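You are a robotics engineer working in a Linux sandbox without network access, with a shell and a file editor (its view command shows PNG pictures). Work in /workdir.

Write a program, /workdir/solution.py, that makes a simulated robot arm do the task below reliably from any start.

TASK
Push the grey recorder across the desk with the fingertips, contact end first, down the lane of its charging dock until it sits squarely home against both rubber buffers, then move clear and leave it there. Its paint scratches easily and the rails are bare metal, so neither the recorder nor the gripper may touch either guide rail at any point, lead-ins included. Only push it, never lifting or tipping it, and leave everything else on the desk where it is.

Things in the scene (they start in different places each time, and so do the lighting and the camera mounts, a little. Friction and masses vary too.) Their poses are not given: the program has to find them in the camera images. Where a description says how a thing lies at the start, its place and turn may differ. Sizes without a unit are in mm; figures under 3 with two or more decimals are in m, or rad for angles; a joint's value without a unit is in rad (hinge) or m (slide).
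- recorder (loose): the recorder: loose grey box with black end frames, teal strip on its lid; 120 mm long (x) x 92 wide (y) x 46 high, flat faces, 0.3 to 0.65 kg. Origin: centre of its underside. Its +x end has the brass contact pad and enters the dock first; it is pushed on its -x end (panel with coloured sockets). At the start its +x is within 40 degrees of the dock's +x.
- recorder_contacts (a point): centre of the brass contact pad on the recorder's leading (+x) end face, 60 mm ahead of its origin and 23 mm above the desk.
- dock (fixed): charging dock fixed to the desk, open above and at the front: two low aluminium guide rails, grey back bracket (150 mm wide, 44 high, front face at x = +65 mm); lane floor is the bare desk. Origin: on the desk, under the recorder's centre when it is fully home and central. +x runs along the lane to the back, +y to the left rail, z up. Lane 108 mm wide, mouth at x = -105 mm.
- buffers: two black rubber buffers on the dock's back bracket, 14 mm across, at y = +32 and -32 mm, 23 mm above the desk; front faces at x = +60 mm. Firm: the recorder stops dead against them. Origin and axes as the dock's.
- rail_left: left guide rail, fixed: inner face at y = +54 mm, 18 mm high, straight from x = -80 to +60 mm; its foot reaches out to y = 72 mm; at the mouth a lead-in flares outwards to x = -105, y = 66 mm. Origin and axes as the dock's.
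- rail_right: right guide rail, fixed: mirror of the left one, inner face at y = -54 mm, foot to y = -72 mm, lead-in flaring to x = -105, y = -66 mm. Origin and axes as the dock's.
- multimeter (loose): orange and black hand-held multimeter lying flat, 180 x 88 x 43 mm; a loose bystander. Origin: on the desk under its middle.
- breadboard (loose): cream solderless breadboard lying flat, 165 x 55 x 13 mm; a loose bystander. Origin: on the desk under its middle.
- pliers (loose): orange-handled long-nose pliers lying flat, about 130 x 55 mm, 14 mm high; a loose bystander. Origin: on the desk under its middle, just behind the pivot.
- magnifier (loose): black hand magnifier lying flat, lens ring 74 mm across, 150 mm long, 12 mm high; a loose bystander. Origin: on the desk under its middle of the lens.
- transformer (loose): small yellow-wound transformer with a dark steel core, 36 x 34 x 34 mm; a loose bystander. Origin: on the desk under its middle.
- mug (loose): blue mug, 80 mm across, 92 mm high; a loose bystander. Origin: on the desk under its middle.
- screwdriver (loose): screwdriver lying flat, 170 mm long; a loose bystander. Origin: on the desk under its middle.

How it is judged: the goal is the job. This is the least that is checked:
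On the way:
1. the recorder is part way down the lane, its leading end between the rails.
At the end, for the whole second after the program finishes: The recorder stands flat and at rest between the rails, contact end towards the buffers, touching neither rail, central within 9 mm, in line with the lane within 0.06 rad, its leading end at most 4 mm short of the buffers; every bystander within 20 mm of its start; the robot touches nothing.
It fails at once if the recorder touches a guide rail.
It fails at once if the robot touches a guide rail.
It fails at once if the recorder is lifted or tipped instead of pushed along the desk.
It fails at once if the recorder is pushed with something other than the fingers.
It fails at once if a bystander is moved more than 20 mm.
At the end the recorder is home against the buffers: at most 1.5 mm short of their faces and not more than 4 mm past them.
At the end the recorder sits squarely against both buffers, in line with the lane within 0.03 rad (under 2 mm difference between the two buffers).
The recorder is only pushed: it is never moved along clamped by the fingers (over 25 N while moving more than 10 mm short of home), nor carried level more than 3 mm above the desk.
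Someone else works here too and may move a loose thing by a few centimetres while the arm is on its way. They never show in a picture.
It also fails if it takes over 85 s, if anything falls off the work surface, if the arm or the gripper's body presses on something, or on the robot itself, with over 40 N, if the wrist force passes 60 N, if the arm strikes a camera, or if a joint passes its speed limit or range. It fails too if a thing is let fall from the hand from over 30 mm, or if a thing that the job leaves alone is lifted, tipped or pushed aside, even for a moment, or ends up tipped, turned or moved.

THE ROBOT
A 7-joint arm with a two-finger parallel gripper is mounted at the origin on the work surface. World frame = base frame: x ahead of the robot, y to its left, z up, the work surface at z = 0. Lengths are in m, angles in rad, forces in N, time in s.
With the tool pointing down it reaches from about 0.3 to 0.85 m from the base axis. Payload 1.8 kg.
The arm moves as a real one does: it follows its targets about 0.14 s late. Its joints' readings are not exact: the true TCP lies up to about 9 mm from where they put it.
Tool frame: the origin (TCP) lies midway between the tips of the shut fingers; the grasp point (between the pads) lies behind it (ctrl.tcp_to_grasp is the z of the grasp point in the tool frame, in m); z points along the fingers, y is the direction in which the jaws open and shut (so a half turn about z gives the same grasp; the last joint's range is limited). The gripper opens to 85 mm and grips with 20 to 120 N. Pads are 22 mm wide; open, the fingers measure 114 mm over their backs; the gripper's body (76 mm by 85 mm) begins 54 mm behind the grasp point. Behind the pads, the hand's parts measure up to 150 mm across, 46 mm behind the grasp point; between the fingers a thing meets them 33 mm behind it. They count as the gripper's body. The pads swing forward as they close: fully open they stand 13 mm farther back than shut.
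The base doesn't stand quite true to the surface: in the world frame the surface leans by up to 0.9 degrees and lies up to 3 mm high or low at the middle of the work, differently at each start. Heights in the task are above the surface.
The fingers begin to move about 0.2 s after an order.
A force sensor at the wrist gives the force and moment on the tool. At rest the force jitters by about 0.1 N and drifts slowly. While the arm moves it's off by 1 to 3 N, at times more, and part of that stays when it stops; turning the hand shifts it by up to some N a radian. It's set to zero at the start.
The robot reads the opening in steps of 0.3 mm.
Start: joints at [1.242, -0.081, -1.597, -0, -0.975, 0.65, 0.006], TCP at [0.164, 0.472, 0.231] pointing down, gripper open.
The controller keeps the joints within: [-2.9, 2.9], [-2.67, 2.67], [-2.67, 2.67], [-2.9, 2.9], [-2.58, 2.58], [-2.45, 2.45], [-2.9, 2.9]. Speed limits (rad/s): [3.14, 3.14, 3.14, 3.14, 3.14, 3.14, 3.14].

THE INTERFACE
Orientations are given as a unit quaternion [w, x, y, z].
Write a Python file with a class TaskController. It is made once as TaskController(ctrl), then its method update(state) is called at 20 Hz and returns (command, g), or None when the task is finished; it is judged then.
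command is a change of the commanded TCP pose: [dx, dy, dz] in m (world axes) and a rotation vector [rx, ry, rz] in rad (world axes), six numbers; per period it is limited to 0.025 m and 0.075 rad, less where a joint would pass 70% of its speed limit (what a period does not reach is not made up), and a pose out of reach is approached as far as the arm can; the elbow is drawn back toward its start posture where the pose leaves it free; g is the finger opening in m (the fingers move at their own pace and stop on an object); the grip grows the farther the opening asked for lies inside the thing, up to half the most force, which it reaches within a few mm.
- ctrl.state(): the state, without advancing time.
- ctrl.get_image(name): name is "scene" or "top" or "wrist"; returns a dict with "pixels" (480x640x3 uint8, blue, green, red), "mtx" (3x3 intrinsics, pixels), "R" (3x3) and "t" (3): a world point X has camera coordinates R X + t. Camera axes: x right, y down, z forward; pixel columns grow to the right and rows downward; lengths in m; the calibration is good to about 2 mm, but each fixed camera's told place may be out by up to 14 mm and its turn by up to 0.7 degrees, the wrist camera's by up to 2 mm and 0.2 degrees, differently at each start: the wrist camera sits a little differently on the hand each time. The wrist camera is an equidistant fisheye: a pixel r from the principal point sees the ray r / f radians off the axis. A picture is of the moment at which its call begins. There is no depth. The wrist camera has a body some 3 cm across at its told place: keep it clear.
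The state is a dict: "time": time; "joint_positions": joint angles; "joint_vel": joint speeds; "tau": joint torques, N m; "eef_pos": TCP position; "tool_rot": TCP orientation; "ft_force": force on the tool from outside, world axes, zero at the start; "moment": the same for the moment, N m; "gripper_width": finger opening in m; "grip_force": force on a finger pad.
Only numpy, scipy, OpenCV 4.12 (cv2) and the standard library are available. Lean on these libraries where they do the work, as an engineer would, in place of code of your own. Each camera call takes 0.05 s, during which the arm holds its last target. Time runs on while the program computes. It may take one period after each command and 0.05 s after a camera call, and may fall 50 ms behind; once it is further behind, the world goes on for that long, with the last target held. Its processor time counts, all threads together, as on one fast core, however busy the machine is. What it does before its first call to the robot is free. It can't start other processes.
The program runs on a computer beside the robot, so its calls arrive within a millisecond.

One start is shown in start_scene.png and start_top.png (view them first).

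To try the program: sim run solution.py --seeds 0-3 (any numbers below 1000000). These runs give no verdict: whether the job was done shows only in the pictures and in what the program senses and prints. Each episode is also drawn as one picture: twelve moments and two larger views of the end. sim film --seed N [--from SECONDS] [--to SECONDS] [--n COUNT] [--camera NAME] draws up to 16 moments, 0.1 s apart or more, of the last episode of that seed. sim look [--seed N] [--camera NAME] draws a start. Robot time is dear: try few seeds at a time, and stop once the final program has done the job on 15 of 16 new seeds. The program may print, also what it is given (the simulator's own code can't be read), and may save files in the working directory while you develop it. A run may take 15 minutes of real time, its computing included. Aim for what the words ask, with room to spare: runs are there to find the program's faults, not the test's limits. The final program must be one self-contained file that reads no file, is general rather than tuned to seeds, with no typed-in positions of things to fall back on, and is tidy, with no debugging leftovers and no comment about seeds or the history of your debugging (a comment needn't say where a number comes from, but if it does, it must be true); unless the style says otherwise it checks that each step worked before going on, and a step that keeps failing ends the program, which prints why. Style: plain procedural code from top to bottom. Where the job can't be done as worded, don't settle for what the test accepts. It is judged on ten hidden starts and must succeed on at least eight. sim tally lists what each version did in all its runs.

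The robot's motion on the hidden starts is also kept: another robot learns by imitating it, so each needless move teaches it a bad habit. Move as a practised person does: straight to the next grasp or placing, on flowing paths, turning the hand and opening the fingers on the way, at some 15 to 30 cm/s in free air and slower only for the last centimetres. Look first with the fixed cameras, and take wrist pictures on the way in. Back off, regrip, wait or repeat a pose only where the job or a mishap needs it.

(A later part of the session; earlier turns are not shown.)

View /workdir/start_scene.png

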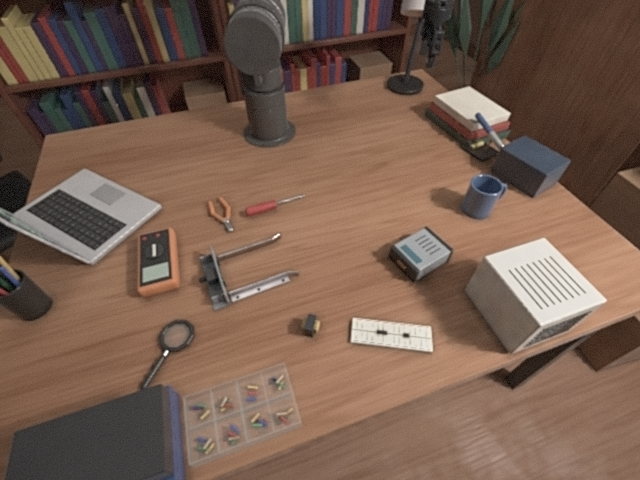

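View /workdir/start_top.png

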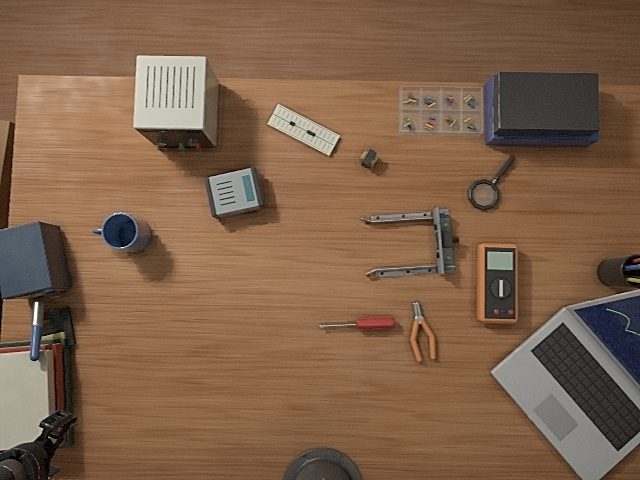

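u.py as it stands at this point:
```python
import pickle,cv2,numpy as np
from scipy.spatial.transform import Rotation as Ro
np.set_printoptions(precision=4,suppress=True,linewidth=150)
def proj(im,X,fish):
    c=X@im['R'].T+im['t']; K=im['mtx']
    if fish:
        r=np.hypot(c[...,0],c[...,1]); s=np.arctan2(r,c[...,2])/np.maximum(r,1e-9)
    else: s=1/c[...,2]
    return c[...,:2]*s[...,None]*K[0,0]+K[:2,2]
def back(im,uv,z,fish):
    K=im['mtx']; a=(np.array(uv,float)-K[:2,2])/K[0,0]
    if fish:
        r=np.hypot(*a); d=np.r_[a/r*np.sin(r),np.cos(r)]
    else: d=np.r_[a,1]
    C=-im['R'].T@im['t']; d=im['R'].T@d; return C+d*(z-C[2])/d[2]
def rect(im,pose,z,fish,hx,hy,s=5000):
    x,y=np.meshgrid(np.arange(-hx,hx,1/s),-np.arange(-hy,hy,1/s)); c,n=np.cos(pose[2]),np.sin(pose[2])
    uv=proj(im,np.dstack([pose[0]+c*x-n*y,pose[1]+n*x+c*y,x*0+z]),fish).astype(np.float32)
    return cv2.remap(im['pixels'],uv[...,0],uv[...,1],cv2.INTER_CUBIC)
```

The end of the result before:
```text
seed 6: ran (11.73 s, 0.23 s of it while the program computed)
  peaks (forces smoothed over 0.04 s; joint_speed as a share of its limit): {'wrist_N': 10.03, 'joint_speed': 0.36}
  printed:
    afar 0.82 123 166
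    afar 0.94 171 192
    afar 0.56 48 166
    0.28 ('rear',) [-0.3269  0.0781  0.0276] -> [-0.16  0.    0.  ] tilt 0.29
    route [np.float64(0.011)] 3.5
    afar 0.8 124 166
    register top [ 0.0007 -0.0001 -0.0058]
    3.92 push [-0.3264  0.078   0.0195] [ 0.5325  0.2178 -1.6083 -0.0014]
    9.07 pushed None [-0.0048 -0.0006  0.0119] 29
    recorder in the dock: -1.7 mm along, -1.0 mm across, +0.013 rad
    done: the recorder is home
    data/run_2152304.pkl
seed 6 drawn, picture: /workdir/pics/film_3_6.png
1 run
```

View /workdir/pics/film_3_6.png

```bash
cd /workdir; cat > an.py <<'E'
import sys,glob,os
from u import *
exec(open('solution.py').read())
f=sys.argv[1] if len(sys.argv)>1 and sys.argv[1]!='-' else max(glob.glob('data/run_*'),key=os.path.getmtime)
LOG,FITS,SHOTS=pickle.load(open(f,'rb'))
mode=sys.argv[2] if len(sys.argv)>2 else 'lfw'
np.set_printoptions(precision=1,suppress=True,linewidth=220)
if 'l' in mode:
  for l in LOG:
    m=measured_tool(l);d=l['cmd']-m;d[3]=wrap(d[3]);F=turn(-m[3],l['ft_force'][:2])
    print('%.2f %s'%(l['time'],l['phase'][:4]),l['cmd']*1000,'lag',d*1000,'F',np.r_[F,l['ft_force'][2]],'j7 %.2f'%l['joint_positions'][6],*([ 'held',l['held']*1000,'err',l['error']*1000,'real',l['real']*1000,'s %.2f k %.1f'%(l['stride'][1]/l['stride'][0],l['stride'][2]/l['stride'][0])] if 'held' in l else []))
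if 'f' in mode:
  for x in FITS: print('%.2f'%x[0],*x[1:5],x[5]*1000)
if 'w' in mode:
  W=[s for s in SHOTS if s[0]=='wrist'];O=[]
  for i in np.linspace(0,len(W)-1,12).astype(int):
    _,t,im=W[i];o=im['pixels'].copy()
    for x in FITS:
        if abs(x[0]-t)<1e-6:
            for p in proj(im,place(x[5],(RECORDER if x[1]=='rec' else DOCK).points),1): cv2.circle(o,(round(p[0]),round(p[1])),1,(0,255,0) if x[1]=='rec' else (255,0,0),-1)
    cv2.putText(o,'%.2f'%t,(5,30),0,1,(255,255,255),2);O.append(o)
  cv2.imwrite('m.png',np.vstack([np.hstack(O[i:i+3]) for i in range(0,12,3)]))
E
python3 an.py - lw | cut -c1-230 | awk 'NR<12 || NR>36'; python3 an.py - f | awk 'NR<16||NR%3==0'
```

View /workdir/m.png

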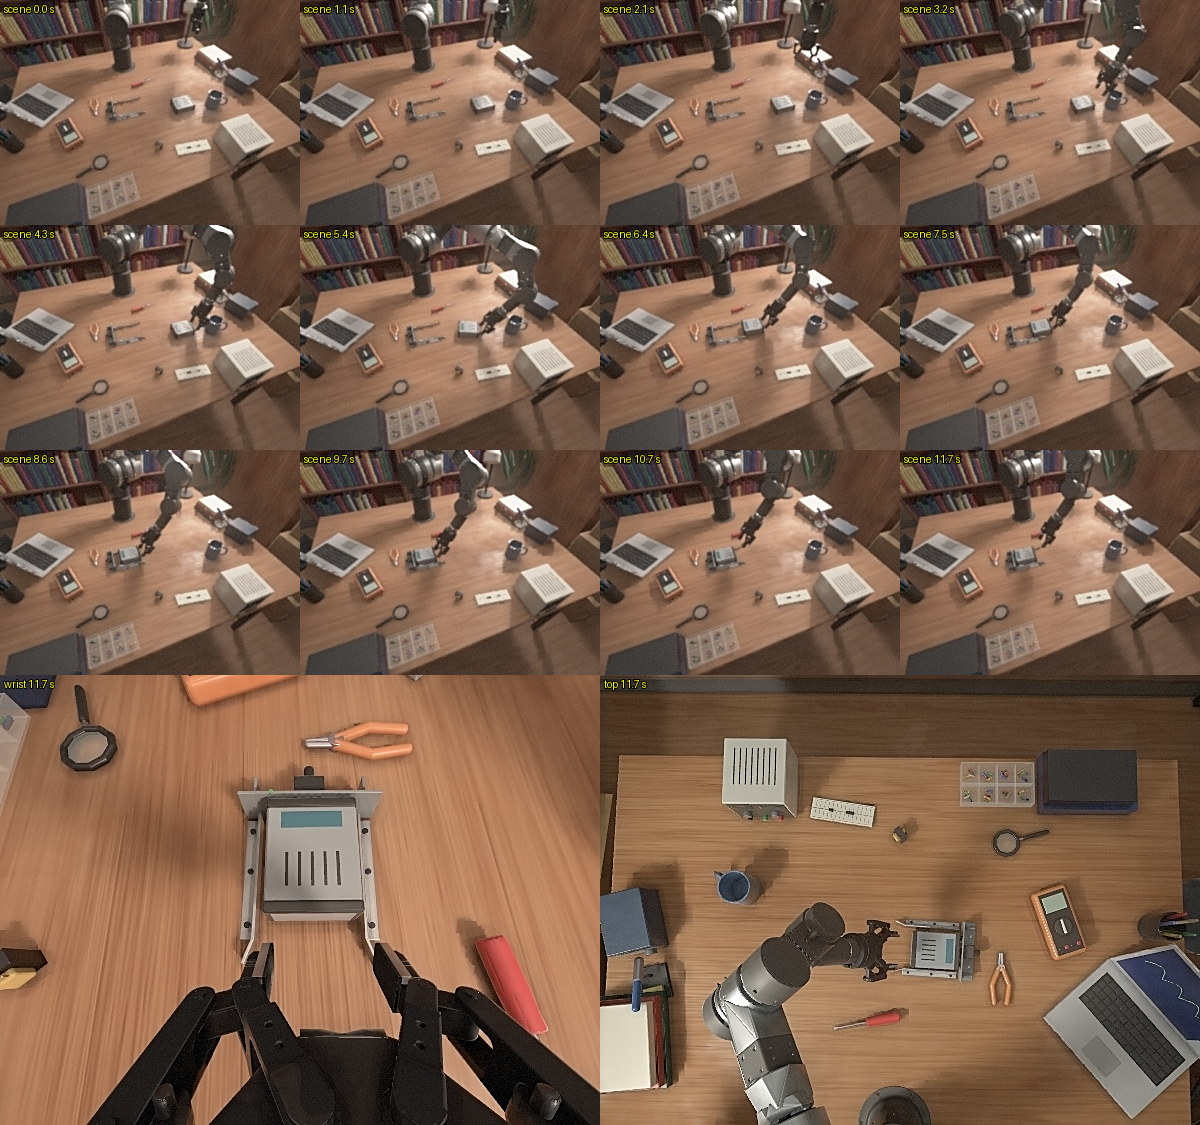

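```text
0.28 appr [ 162.   465.8  221.7 1232.4  -20.3] lag [ 0.5 -0.2 -0.  -3.8  0.4] F [-0.2  0.4 -0.6] j7 0.01
0.33 appr [ 163.4  465.2  221.7 1222.5  -19.3] lag [  1.7  -1.4  -0.7 -13.7  -0.4] F [-0.   0.   0.1] j7 0.01
0.38 appr [ 165.6  464.2  221.7 1206.3  -17.5] lag [  4.   -2.3  -0.6 -29.9   1.8] F [0.1 0.1 0.1] j7 0.01
0.42 appr [ 168.7  462.8  221.7 1183.7  -15. ] lag [  7.2  -3.2   0.  -49.6   5.8] F [-0.2  0.2 -0.8] j7 0.01
0.47 appr [ 172.7  461.   221.6 1154.7  -11.9] lag [ 10.7  -5.   -0.3 -71.6   8. ] F [-0.1  0.6 -1.2] j7 0.01
0.53 appr [ 177.6  458.9  221.6 1119.3   -8. ] lag [ 13.7  -6.9  -1.8 -93.8   8.5] F [-0.6  0.5 -0.5] j7 0.02
0.57 appr [ 183.3  456.5  221.5 1077.7   -3.5] lag [  16.4   -9.7   -3.9 -116.3    6.2] F [ 0.3  0.2 -0.5] j7 0.04
0.62 appr [ 190.1  453.7  221.4 1028.8    1.8] lag [  19.3  -12.6   -6.3 -140.2    4.2] F [-0.   0.4 -0.5] j7 0.06
0.68 appr [197.8 450.6 221.2 973.7   7.8] lag [  22.2  -15.5   -8.7 -164.2    2.1] F [0.4 0.1 0. ] j7 0.08
0.72 appr [206.3 447.3 220.9 912.7  14.5] lag [  25.6  -17.3  -10.  -187.8    2.7] F [0.2 0.5 1.1] j7 0.10
0.78 appr [215.3 443.9 220.5 848.6  21.5] lag [  28.6  -18.   -10.2 -208.     5.7] F [-1.1  0.4  1.3] j7 0.14
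2.08 appr [ 446.6  362.7  168.1 -831.7  204.5] lag [  31.7  -17.3  -21.9 -242.6   10.4] F [ 1.7 -2.6  0.2] j7 1.50
2.12 appr [ 454.4  359.4  163.4 -896.4  211.6] lag [  31.2  -17.5  -22.8 -242.8   10.2] F [ 2.  -2.1  0.5] j7 1.55
2.17 appr [ 462.1  356.   158.5 -961.   218.6] lag [  30.6  -17.7  -23.8 -242.9   10. ] F [ 3.  -2.3 -0.3] j7 1.61
2.23 appr [  469.5   352.6   153.2 -1025.6   225.7] lag [  29.9  -17.9  -24.8 -243.1    9.8] F [ 3. -2. -0.] j7 1.66
2.27 appr [  476.7   349.2   147.6 -1090.3   232.7] lag [  29.1  -18.1  -25.8 -243.2    9.6] F [ 3.1 -1.8  0.6] j7 1.72
2.33 appr [  483.6   345.8   141.7 -1154.9   239.7] lag [  28.2  -18.4  -26.9 -243.4    9.3] F [ 3.2 -2.2  0.2] j7 1.77
2.38 appr [  490.1   342.3   135.5 -1219.5   246.8] lag [  27.2  -18.6  -28.  -243.5    9. ] F [ 2.6 -2.4  0. ] j7 1.83
2.42 appr [  496.3   338.7   128.9 -1283.5   253.7] lag [  26.   -18.8  -29.1 -243.     8.7] F [ 3.6 -1.7  0.6] j7 1.88
2.48 appr [  501.9   335.3   122.1 -1344.    260.3] lag [  24.7  -18.9  -30.1 -239.     7.9] F [ 3.5 -2.   0.8] j7 1.93
2.52 appr [  507.    331.9   115.4 -1398.5   266.3] lag [  23.   -18.9  -30.7 -229.3    6.5] F [ 4.2 -0.9  1.4] j7 1.99
2.58 appr [  511.6   328.7   108.6 -1446.6   271.5] lag [  21.1  -18.7  -31.  -214.2    4.5] F [ 4.2 -1.   1.6] j7 2.04
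2.62 appr [  515.6   325.6   101.9 -1488.4   276.1] lag [  19.   -18.2  -30.9 -195.6    1.7] F [ 3.5 -1.2  1.1] j7 2.09
2.67 appr [  519.    322.6    95.3 -1523.5   279.9] lag [  16.7  -17.4  -30.6 -174.4   -2.1] F [ 3.5 -1.3  0.3] j7 2.13
2.73 appr [  522.    319.8    88.9 -1551.8   283. ] lag [  14.3  -16.3  -30.2 -151.4   -6.4] F [ 3.8 -0.4 -0.3] j7 2.17
2.88 appr [  524.8   317.6    82.1 -1576.2   285.4] lag [  5.   -8.  -17.3 -63.1 -20.6] F [ 4.4 -0.2 -0.4] j7 2.26
2.98 appr [  528.8   313.     70.  -1602.    288.1] lag [  7.9  -9.6 -23.4 -57.1 -23.4] F [ 5.  -2.6  0. ] j7 2.29
3.08 appr [  531.6   308.9    59.1 -1605.9   288.5] lag [  4.5 -15.3 -32.2 -34.1 -17.2] F [ 3.6 -1.6  2.1] j7 2.31
3.17 appr [  533.4   305.3    49.5 -1606.2   288.5] lag [  2.7 -14.1 -32.1 -12.8 -21.1] F [ 3.9 -1.2  1.1] j7 2.32
3.27 appr [  534.4   302.3    41.2 -1606.6   288.5] lag [  0.1 -13.6 -30.1  -3.3 -20.7] F [ 4.9 -1.4  0.4] j7 2.33
3.38 appr [  535.    299.7    34.1 -1606.7   288.5] lag [ -2.6 -14.2 -28.7   0.2 -16.7] F [ 4.1 -1.2  1.2] j7 2.33
3.48 appr [  535.3   297.7    28.5 -1606.7   288.5] lag [ -1.8 -12.3 -24.4   0.7 -18.6] F [ 4.3 -1.5  0.8] j7 2.33
3.58 appr [  535.4   296.2    24.2 -1606.9   288.5] lag [ -1.9 -11.1 -20.4   0.7 -17.6] F [ 4.4 -1.2  0.6] j7 2.33
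3.67 appr [  535.4   295.2    21.4 -1607.6   288.5] lag [ -1.8  -8.8 -15.3   0.9 -16. ] F [ 4.  -1.3 -0.3] j7 2.33
3.77 appr [  535.4   294.7    20.  -1608.    288.5] lag [ -1.5  -5.7 -10.    0.4 -15.8] F [ 4.5 -1.3  0.6] j7 2.33
3.88 appr [  535.4   294.6    19.8 -1608.2   288.5] lag [ -1.6  -3.5  -5.6   0.2 -14.4] F [ 4.3 -1.1  0.3] j7 2.32 held [60.  -0.7  0.6] err [ 8.   0.7 -0.1] real [-326.3   78.    20.6] s 0.03 k -1.2
3.98 push [  535.4   292.6    19.7 -1608.2   288.5] lag [ -1.8  -4.1  -3.1   0.1 -13. ] F [ 3.8 -1.   0.5] j7 2.32 held [60.  -1.2  0.7] err [ 6.   1.2 -0.1] real [-326.3   78.    20.5] s 0.05 k -2.4
4.08 push [  535.2   289.1    19.6 -1608.2   288.5] lag [ -1.8  -6.6  -1.2  -0.8 -12.1] F [ 4.  -1.1  0.9] j7 2.32 held [60.  -1.3  0.2] err [ 2.5  1.2 -0.1] real [-326.3   78.    20.6] s 0.05 k -4.5
4.17 push [  535.1   285.6    19.5 -1608.2   292.5] lag [-1.  -7.4  1.5 -2.  -8.7] F [ 3.3 -0.8  0.1] j7 2.32 held [60.  -0.8 -0.6] err [ 0.   0.7 -6. ] real [-326.3   78.    20.1] s 0.02 k -6.3
4.28 push [  536.5   281.9    19.3 -1630.1   306.5] lag [  0.7  -7.5   1.6 -23.1   6.2] F [ 3.9 -0.7  0.3] j7 2.32 held [60.  -0.9 -0. ] err [-0.   0.8 -5.4] real [-326.2   78.    20.2] s 0.01 k -6.2
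4.38 push [  538.4   276.5    19.1 -1661.2   326.5] lag [  1.1 -10.8  -0.6 -49.2  27. ] F [ 4.  -1.6  1.2] j7 2.32 held [60.  -2.   6.1] err [ 0.   1.6 -4.8] real [-326.3   78.    20.9] s 0.03 k -6.1
4.47 push [  540.7   269.4    18.8 -1701.1   352.5] lag [  2.5 -13.9  -1.3 -70.4  44.4] F [ 2.5 -0.7 -1. ] j7 2.33 held [59.1 -2.3  6.4] err [-0.   1.5  1.5] real [-322.5   76.6   -8.7] s -0.00 k -5.8
4.58 push [  542.7   260.6    18.5 -1747.7   384.5] lag [  3.6 -16.8  -2.2 -86.8  55. ] F [ 3.5 -1.6 -0. ] j7 2.36 held [58.5 -2.6  5.6] err [0.  1.1 3.7] real [-316.9   76.5  -45.4] s -0.04 k -5.5
4.67 push [  543.9   250.2    18.3 -1800.    419.5] lag [   2.3  -20.4   -2.2 -100.9   64.4] F [ 3.  -1.3  0.6] j7 2.39 held [58.2 -2.7  5.5] err [0.  0.6 3.9] real [-310.3   76.9  -86.6] s -0.09 k -5.2
4.78 push [  543.9   239.4    18.1 -1851.3   454.5] lag [  -0.1  -22.8   -1.8 -107.3   69.5] F [ 2.6 -0.6  1.2] j7 2.43 held [57.9 -2.8  5.8] err [-0.   0.3  3.8] real [-302.3   76.3 -133.7] s -0.14 k -4.7
4.88 push [  542.6   228.8    18.  -1898.    489.5] lag [  -2.9  -23.5   -1.3 -104.2   71. ] F [ 2.7 -0.3  1. ] j7 2.47 held [57.7 -2.8  6.3] err [-0.  -0.   3.4] real [-293.    74.6 -183.6] s -0.18 k -4.0
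4.97 push [  540.    218.6    18.  -1938.3   524.5] lag [ -5.7 -22.9  -0.8 -94.7  71.4] F [ 3.1 -0.2  1.2] j7 2.50 held [57.5 -2.8  7. ] err [ 0.  -0.2  3. ] real [-283.5   71.9 -231.4] s -0.20 k -3.3
5.08 push [  536.3   208.7    18.  -1971.6   559.5] lag [ -8.4 -22.1  -0.5 -81.6  71.6] F [3.1 0.3 1. ] j7 2.53 held [57.3 -2.7  7.3] err [ 0.  -0.2  2.6] real [-274.3   68.3 -275.4] s -0.22 k -2.5
5.17 push [  531.7   199.3    18.  -1997.1   594.5] lag [-10.5 -20.9  -0.4 -66.2  71. ] F [3.2 0.3 0.6] j7 2.56 held [57.  -2.7  6.8] err [-0.  -0.2  2.2] real [-264.9   63.4 -314.4] s -0.23 k -1.7
5.28 push [  526.4   190.6    18.1 -2014.1   600. ] lag [-11.8 -19.2  -0.2 -49.   39.9] F [ 2.9  0.4 -0. ] j7 2.59 held [56.8 -2.7  7.2] err [-0.  -0.2  1.8] real [-255.9   58.1 -343.4] s -0.24 k -0.8
5.38 push [  520.4   182.4    18.3 -2022.    600. ] lag [-13.  -18.4   0.9 -32.   10.3] F [1.6 1.2 1.3] j7 2.60 held [56.7 -2.6  6.3] err [ 0.  -0.2  1.2] real [-248.5   52.8 -367.7] s -0.24 k 0.2
5.47 push [  513.7   174.5    18.5 -2020.    600. ] lag [-16.5 -19.    0.2 -10.7   1.5] F [-0.6  1.7  2.2] j7 2.61 held [56.6 -2.5  8.3] err [ 0.  -0.2  0.8] real [-239.7   47.8 -376.7] s -0.25 k 1.3
5.58 push [  506.5   166.9    18.7 -2007.3   600. ] lag [-15.7 -16.2  -0.   11.   -8.3] F [1.9 0.7 2.8] j7 2.62 held [56.5 -2.4  6.8] err [ 0.  -0.1  0.3] real [-229.8   40.1 -386.3] s -0.24 k 2.4
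5.67 push [  498.7   159.5    18.9 -1983.2   600. ] lag [-17.1 -15.5  -0.6  36.1  -8.4] F [0.5 0.6 3. ] j7 2.62 held [56.5 -2.1  7.6] err [ 0.  -0.2  0. ] real [-222.1   35.2 -380. ] s -0.25 k 3.6
5.78 push [  490.4   152.3    19.1 -1946.8   600. ] lag [-18.9 -15.5  -1.1  62.4  -6.8] F [0.7 0.1 3.8] j7 2.61 held [56.5 -1.9  8. ] err [ 0.  -0.2 -0.2] real [-213.2   29.7 -364.6] s -0.25 k 5.0
5.88 push [  481.5   145.1    19.3 -1896.9   600. ] lag [-20.6 -13.7  -1.4  92.9  -6.8] F [0.2 0.5 3.5] j7 2.60 held [56.6 -1.4 10.2] err [ 0.  -0.3  0.1] real [-202.3   24.7 -335.6] s -0.26 k 6.4
5.97 push [  472.    137.7    19.4 -1832.5   600. ] lag [-22.3 -12.6  -1.7 124.3  -7.1] F [0.2 0.6 2.7] j7 2.58 held [56.6 -0.9 10.4] err [-0.  -0.4 -0.4] real [-193.8   19.8 -296.2] s -0.26 k 7.9
6.08 push [  463.6   131.     19.4 -1764.9   600. ] lag [-22.3 -12.6  -2.1 143.6  -5.5] F [-0.1  0.   4.2] j7 2.56 held [56.7 -0.3 12.3] err [ 0.1 -4.6 24.6] real [-181.6   18.1 -237.3] s -0.44 k 10.5
6.17 push [  454.9   125.6    19.5 -1692.9   600. ] lag [-21.7 -11.   -2.5 155.6  -5.7] F [0.7 0.4 2.2] j7 2.53 held [56.7  0.4 12.5] err [ 0.  -3.5 14.1] real [-173.8   14.  -174.9] s -0.25 k 5.3
6.28 push [  451.1   120.7    19.5 -1663.9   600. ] lag [-16.9  -9.5  -2.8 118.9  -5.3] F [0.8 0.6 3.1] j7 2.49 held [56.7  1.4 14. ] err [ 0.1 -4.1 33.6] real [-166.    10.9 -103. ] s -0.16 k 1.1
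6.38 push [  449.1   114.8    19.6 -1657.1   600. ] lag [-10.  -10.2  -3.3  61.3  -5.6] F [ 0.8 -0.2  2.6] j7 2.46 held [56.7  2.2 12.3] err [ 0.1 -3.7 26.9] real [-160.8    8.4  -53.3] s -0.15 k 0.9
6.47 push [  447.4   108.9    19.6 -1651.8   600. ] lag [ -6.  -10.8  -3.3  24.7  -4.4] F [ 1.1 -0.8  2.6] j7 2.44 held [56.7  2.5 10.9] err [ 0.1 -3.  21.4] real [-154.4    6.1  -24.4] s -0.12 k 0.7
6.58 push [  445.9   103.     19.5 -1647.5   600. ] lag [ -4.1 -10.3  -3.2   7.9  -4.1] F [ 2.1 -0.5  2.8] j7 2.43 held [56.6  2.8  9.9] err [ 0.  -2.4 17.4] real [-148.8    4.7   -8.1] s -0.10 k 0.6
6.67 push [  444.6    97.1    19.5 -1644.    600. ] lag [ -2.6 -11.4  -2.1  -4.6  -3.2] F [ 1.5 -0.5  3.1] j7 2.42 held [56.6  3.1  9. ] err [ 0.  -2.  13.7] real [-144.6    3.6    5. ] s -0.08 k 0.5
6.78 push [  443.5    91.2    19.5 -1641.3   600. ] lag [ -1.2 -11.9  -0.8 -11.9  -2.8] F [ 1.1 -0.3  3.4] j7 2.41 held [56.6  3.3  8.2] err [ 0.  -2.  13.8] real [-138.2    2.6    7.8] s -0.08 k 0.5
6.88 push [  442.5    85.2    19.5 -1638.5   600. ] lag [ -0.  -10.6  -0.  -13.7  -4.1] F [ 2.  -0.6  3. ] j7 2.41 held [56.6  3.4  7. ] err [ 0.  -1.6 11.1] real [-131.3    1.4    9.3] s -0.06 k 0.4
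6.97 push [  441.5    79.3    19.5 -1636.3   600. ] lag [  0.4  -9.6   0.4 -13.3  -4.1] F [ 1.7 -1.   3.7] j7 2.40 held [56.6  3.5  6.5] err [ 0.  -1.3  9.4] real [-124.7    0.9   10. ] s -0.05 k 0.3
7.08 push [  440.7    73.3    19.5 -1634.4   600. ] lag [  0.5  -9.    0.5 -12.3  -3.4] F [ 1.6 -1.2  3.4] j7 2.39 held [56.6  3.5  6.1] err [ 0.  -1.   7.1] real [-118.3    0.5   10.7] s -0.04 k 0.2
7.17 push [  440.     67.3    19.5 -1633.    600. ] lag [  0.7  -8.5   0.6 -11.3  -2.9] F [ 2.  -0.9  3.5] j7 2.39 held [56.6  3.5  5.8] err [ 0.  -0.8  5.6] real [-111.9    0.1   11.2] s -0.03 k 0.2
7.28 push [  439.4    61.3    19.5 -1631.9   600. ] lag [  0.8  -8.1   0.6 -10.6  -2.5] F [ 1.8 -0.7  3.3] j7 2.38 held [56.6  3.5  5.6] err [ 0.  -0.5  3.3] real [-105.6   -0.2   12.4] s -0.02 k 0.1
7.38 push [  438.8    55.4    19.5 -1631.2   600. ] lag [  0.9  -7.9   0.6 -10.1  -2.2] F [ 1.6 -0.9  3.2] j7 2.38 held [56.6  3.5  5.6] err [ 0.  -0.4  1.9] real [-99.5  -0.5  13.5] s -0.02 k 0.1
7.47 push [  438.4    49.4    19.5 -1630.8   600. ] lag [ 0.9 -7.8  0.6 -9.7 -1.9] F [ 1.9 -0.7  2.7] j7 2.37 held [56.6  3.5  5.5] err [ 0.  -0.3  1.1] real [-93.4  -0.6  13.7] s -0.01 k 0.0
7.58 push [  437.9    43.4    19.5 -1630.6   600. ] lag [ 0.9 -7.7  0.5 -9.3 -1.7] F [ 2.2 -1.1  2.6] j7 2.36 held [56.6  3.5  5.5] err [ 0.  -0.2  0.6] real [-87.3  -0.6  13.5] s -0.01 k 0.0
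7.67 push [  437.5    37.4    19.5 -1630.5   600. ] lag [ 0.9 -7.6  0.5 -8.7 -1.5] F [ 1.8 -0.7  2.3] j7 2.36 held [56.6  3.5  5.5] err [ 0.  -0.2  0. ] real [-81.2  -0.7  13.6] s -0.01 k 0.0
7.78 push [  437.1    31.4    19.4 -1630.5   600. ] lag [ 0.8 -7.5  0.5 -8.2 -1.3] F [ 1.9 -0.8  2.4] j7 2.35 held [56.6  3.5  5.4] err [-0.  -0.2 -0.4] real [-75.1  -0.7  13.1] s -0.01 k -0.0
7.88 push [  436.7    25.4    19.5 -1630.6   600. ] lag [ 0.8 -7.4  0.5 -7.7 -1.2] F [ 1.8 -1.1  2.3] j7 2.35 held [56.6  3.5  5.6] err [-0.  -0.2 -0.4] real [-69.1  -0.6  13.1] s -0.01 k -0.0
7.97 push [  436.3    19.4    19.4 -1630.6   600. ] lag [ 0.7 -7.4  0.5 -7.2 -1.1] F [ 2.2 -1.2  1.6] j7 2.34 held [56.6  3.5  5.7] err [-0.  -0.2 -0.2] real [-63.   -0.6  12.6] s -0.01 k -0.0
8.07 push [  435.9    13.5    19.4 -1630.7   600. ] lag [ 0.7 -7.3  0.4 -6.6 -1. ] F [ 2.5 -1.   1.2] j7 2.34 held [56.6  3.5  5.6] err [-0.  -0.2 -0.4] real [-56.9  -0.6  12. ] s -0.01 k -0.0
8.18 push [  435.5     7.5    19.4 -1630.8   600. ] lag [ 0.6 -7.3  0.4 -6.1 -0.9] F [ 2.2 -0.9  1.3] j7 2.33 held [56.6  3.5  5.7] err [-0.  -0.2 -0.7] real [-50.9  -0.5  12.2] s -0.01 k -0.0
8.28 push [  435.1     1.5    19.4 -1630.9   600. ] lag [ 0.5 -7.3  0.3 -5.8 -0.9] F [ 1.9 -0.9  0.8] j7 2.32 held [56.7  3.5  5.8] err [-0.  -0.2 -1.2] real [-44.9  -0.5  12.4] s -0.01 k -0.0
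8.38 push [  434.7    -4.5    19.4 -1631.1   600. ] lag [ 0.5 -7.3  0.3 -5.7 -0.9] F [ 2.3 -1.3  1. ] j7 2.32 held [56.7  3.5  6. ] err [-0.  -0.2 -1.5] real [-38.9  -0.4  12.8] s -0.01 k -0.1
8.47 push [  434.4   -10.5    19.3 -1631.4   600. ] lag [ 0.4 -7.2  0.2 -5.6 -0.9] F [ 1.8 -1.2  1.1] j7 2.31 held [56.7  3.5  6. ] err [-0.  -0.2 -1.8] real [-32.9  -0.4  13. ] s -0.01 k -0.1
8.57 push [  434.    -16.5    19.3 -1631.8   600. ] lag [ 0.4 -7.2  0.2 -5.5 -0.8] F [ 1.9 -1.2  1.1] j7 2.30 held [56.7  3.5  6.2] err [-0.  -0.2 -2.1] real [-26.8  -0.4  13.4] s -0.01 k -0.1
8.68 push [  433.6   -22.4    19.3 -1632.2   600. ] lag [ 0.4 -7.1  0.2 -5.5 -0.9] F [ 2.2 -0.8  1.1] j7 2.30 held [56.7  3.5  6.1] err [-0.  -0.2 -2.2] real [-20.7  -0.4  13. ] s -0.01 k -0.1
8.78 push [  433.3   -27.2    19.3 -1632.6   600. ] lag [ 0.4 -6.   0.2 -5.3 -0.8] F [ 2.2 -1.   1.9] j7 2.29 held [56.7  3.5  6.2] err [-0.  -0.2 -2.1] real [-14.7  -0.3  13. ] s -0.01 k -0.1
8.88 push [  433.1   -30.8    19.3 -1632.8   600. ] lag [ 0.6 -3.8  0.2 -4.9 -0.9] F [ 2.4 -1.   1.2] j7 2.28 held [56.7  3.5  6.2] err [-0.  -0.2 -1.9] real [-9.2 -0.5 12.4] s -0.01 k -0.1
8.97 push [  432.9   -33.2    19.2 -1633.    600. ] lag [ 0.9 -1.2  0.1 -4.4 -1.1] F [ 2.4 -0.9  1. ] j7 2.28 held [56.7  3.5  6.1] err [-0.  -0.2 -2. ] real [-4.8 -0.6 11.9] s -0.01 k -0.1
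9.07 seat [  432.9   -33.8    19.2 -1633.    600. ] lag [ 1.2  1.9  0.1 -4.  -1.2] F [ 2.8 -0.7  1. ] j7 2.27
9.12 seat [  432.8   -34.4    19.2 -1633.    600. ] lag [ 1.2  2.7  0.1 -3.8 -1.3] F [ 3.  -0.9  0.6] j7 2.27
9.18 seat [  432.8   -35.     19.2 -1633.    600. ] lag [ 1.3  3.1  0.1 -3.7 -1.4] F [ 3.1 -0.9  0.8] j7 2.27
9.22 seat [  432.8   -35.6    19.2 -1633.    600. ] lag [ 1.1  2.6  0.2 -3.5 -0.3] F [ 0.9 -1.5  1.6] j7 2.27
9.28 seat [  432.7   -36.2    19.2 -1633.    600. ] lag [ 0.9  2.1  0.2 -3.1  0.8] F [-1.4 -1.6  3. ] j7 2.27
9.32 with [  432.7   -35.8    19.2 -1633.    600. ] lag [ 0.7  2.6  0.2 -2.6  1.7] F [-2.9 -1.7  3. ] j7 2.27
9.38 with [  432.8   -34.7    19.3 -1633.    600. ] lag [ 0.6  3.7  0.2 -2.2  2.7] F [-5.  -1.9  4.3] j7 2.27
9.43 with [  432.9   -33.     19.4 -1633.    600. ] lag [ 0.6  5.6  0.3 -1.7  3.4] F [-5.6 -2.2  3.8] j7 2.27
9.47 with [  433.1   -30.6    19.6 -1633.    600. ] lag [ 0.8  7.9  0.6 -1.7  3.4] F [-5.3 -2.2  3.5] j7 2.27
9.53 with [  433.2   -27.8    20.2 -1633.    600. ] lag [ 1.  10.8  1.2 -1.7  3.4] F [-5.6 -2.2  3.8] j7 2.27
9.57 with [  433.4   -24.6    21.3 -1633.    600. ] lag [ 1.2 13.9  2.3 -1.8  3.3] F [-4.8 -2.   3.2] j7 2.27
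9.62 with [  433.7   -21.2    23.1 -1633.    600. ] lag [ 1.4 17.1  3.9 -1.9  1.9] F [-0.3 -0.   1.4] j7 2.27
9.68 with [  433.9   -17.7    25.9 -1633.    600. ] lag [ 2.8 20.3  6.4 -4.3 -1.2] F [ 2.6 -0.4 -0.8] j7 2.27
9.72 with [  434.1   -14.6    29.8 -1633.    600. ] lag [ 4.5 22.8  8.6 -4.  -7.2] F [ 5.2 -2.2  1. ] j7 2.27
9.78 with [  434.2   -11.9    34.5 -1633.    600. ] lag [ 4.1 22.3 11.8 -3.6 -7.2] F [ 4.7 -1.   1.1] j7 2.28
9.82 with [  434.4    -9.6    40.2 -1633.    600. ] lag [ 2.5 19.5 15.6 -3.8 -3.8] F [ 4.1 -0.7  0.9] j7 2.28
9.88 with [  434.5    -7.6    46.9 -1633.    600. ] lag [ 1.9 17.3 19.5 -4.7 -3.1] F [ 3.3 -0.6  1. ] j7 2.28
9.93 with [  434.6    -5.9    54.5 -1633.    600. ] lag [ 2.5 15.9 24.2 -5.5 -4. ] F [ 3.7 -1.2  0.8] j7 2.28
9.97 with [  434.7    -4.5    62.5 -1633.    600. ] lag [ 3.7 14.8 27.7 -5.8 -5.4] F [ 4.2 -1.7 -0.2] j7 2.28
10.03 with [  434.8    -3.5    69.9 -1633.    600. ] lag [ 3.6 13.3 29.  -6.3 -5.4] F [ 4.4 -1.2  0.5] j7 2.27
10.07 with [  434.8    -2.7    76.5 -1633.    600. ] lag [ 2.7 11.5 28.1 -5.9 -4.3] F [ 3.7 -1.1  1.4] j7 2.27
10.12 with [  434.8    -2.1    81.9 -1633.    600. ] lag [ 1.7  9.9 25.5 -4.9 -3.2] F [ 3.9 -0.6  1.6] j7 2.26
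10.18 with [  434.9    -1.6    85.9 -1633.    600. ] lag [ 1.   8.6 21.5 -3.8 -2.1] F [ 4.1 -0.5  1.5] j7 2.26
10.22 with [  434.9    -1.4    88.4 -1633.    600. ] lag [ 0.5  7.5 16.7 -3.  -1.3] F [ 4.4 -1.1  2.1] j7 2.25
10.28 with [  434.9    -1.3    89.2 -1633.    600. ] lag [ 0.3  6.5 11.4 -2.4 -0.7] F [ 4.1 -0.8  1.8] j7 2.25
2.77 rec True 162 166 [  532.6   217.7 -1606.1    -0.9]
3.02 rec False 158 166 [  532.6   217.9 -1606.3    -1. ]
3.12 rec False 161 166 [  532.6   218.  -1606.4    -0.9]
3.23 rec False 157 166 [  532.6   217.9 -1606.8    -1.1]
3.33 rec False 161 166 [  532.6   218.  -1606.7    -1.1]
3.42 rec False 160 166 [  532.6   217.9 -1606.7    -1.3]
3.52 rec False 161 166 [  532.6   217.9 -1607.     -1.3]
3.62 rec False 150 152 [  532.6   217.9 -1608.1    -1.3]
3.73 rec False 148 150 [  532.6   217.9 -1608.3    -1.3]
3.83 rec False 141 149 [  532.5   217.8 -1608.3    -1.5]
3.92 rec False 141 148 [  532.6   217.8 -1607.2    -1.5]
4.03 rec False 138 148 [  532.5   217.7 -1607.3    -1.6]
4.12 rec False 139 148 [  532.5   217.8 -1607.2    -1.6]
4.22 rec False 147 156 [  532.5   217.7 -1607.7    -1.8]
4.33 rec False 152 166 [  532.5   217.7 -1607.6    -1.9]
4.62 rec False 153 166 [  530.5   208.5 -1673.2    -1.6]
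4.92 rec False 155 166 [  527.2   184.7 -1811.4    -1.1]
5.22 rec False 156 166 [  514.5   157.3 -1942.2    -0.4]
5.53 rec False 159 166 [  497.5   133.  -2004.5     0.2]
5.83 rec False 156 166 [  477.8   107.6 -1992.4     0.5]
6.12 rec False 159 166 [  461.9    80.2 -1865.8     0.7]
6.22 dock 1 55 77 [  433.1  -100.7 -1629.3     0.7]
6.42 rec False 160 166 [  451.     60.1 -1683.5     0.7]
6.53 dock 3 56 79 [  433.1   -99.1 -1630.4     0.7]
6.72 rec False 158 166 [  445.3    43.7 -1625.4     0.7]
6.83 dock 6 61 95 [  433.2  -101.9 -1622.2     0.8]
7.03 rec False 158 166 [  440.8    23.1 -1616.9     0.7]
7.12 dock 9 71 101 [  432.8  -101.7 -1628.      0.9]
7.33 rec False 157 166 [  438.6     3.9 -1616.1     0.7]
7.42 dock 12 82 105 [  432.5  -101.6 -1630.8     0.8]
7.62 rec False 157 166 [  437.1   -14.5 -1616.5     0.6]
7.72 dock 15 98 126 [  432.4  -101.6 -1631.3     0.7]
7.92 rec False 156 166 [  435.9   -32.7 -1617.8     0.6]
8.03 dock 18 88 120 [  432.3  -101.6 -1630.7     0.8]
8.22 rec False 156 166 [  434.9   -50.8 -1619.3     0.5]
8.32 dock 21 85 102 [  432.2  -101.6 -1633.2     0.6]
8.53 rec False 155 166 [  433.8   -68.8 -1620.3     0.4]
8.62 dock 24 78 86 [  432.   -101.5 -1635.      0.6]
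8.82 rec False 157 166 [  432.7   -86.7 -1621.6     0.4]
8.93 dock 27 68 73 [  432.   -101.2 -1634.8     0.5]
10.32 rec False 154 166 [  431.3  -100.2 -1620.7     0.9]
```

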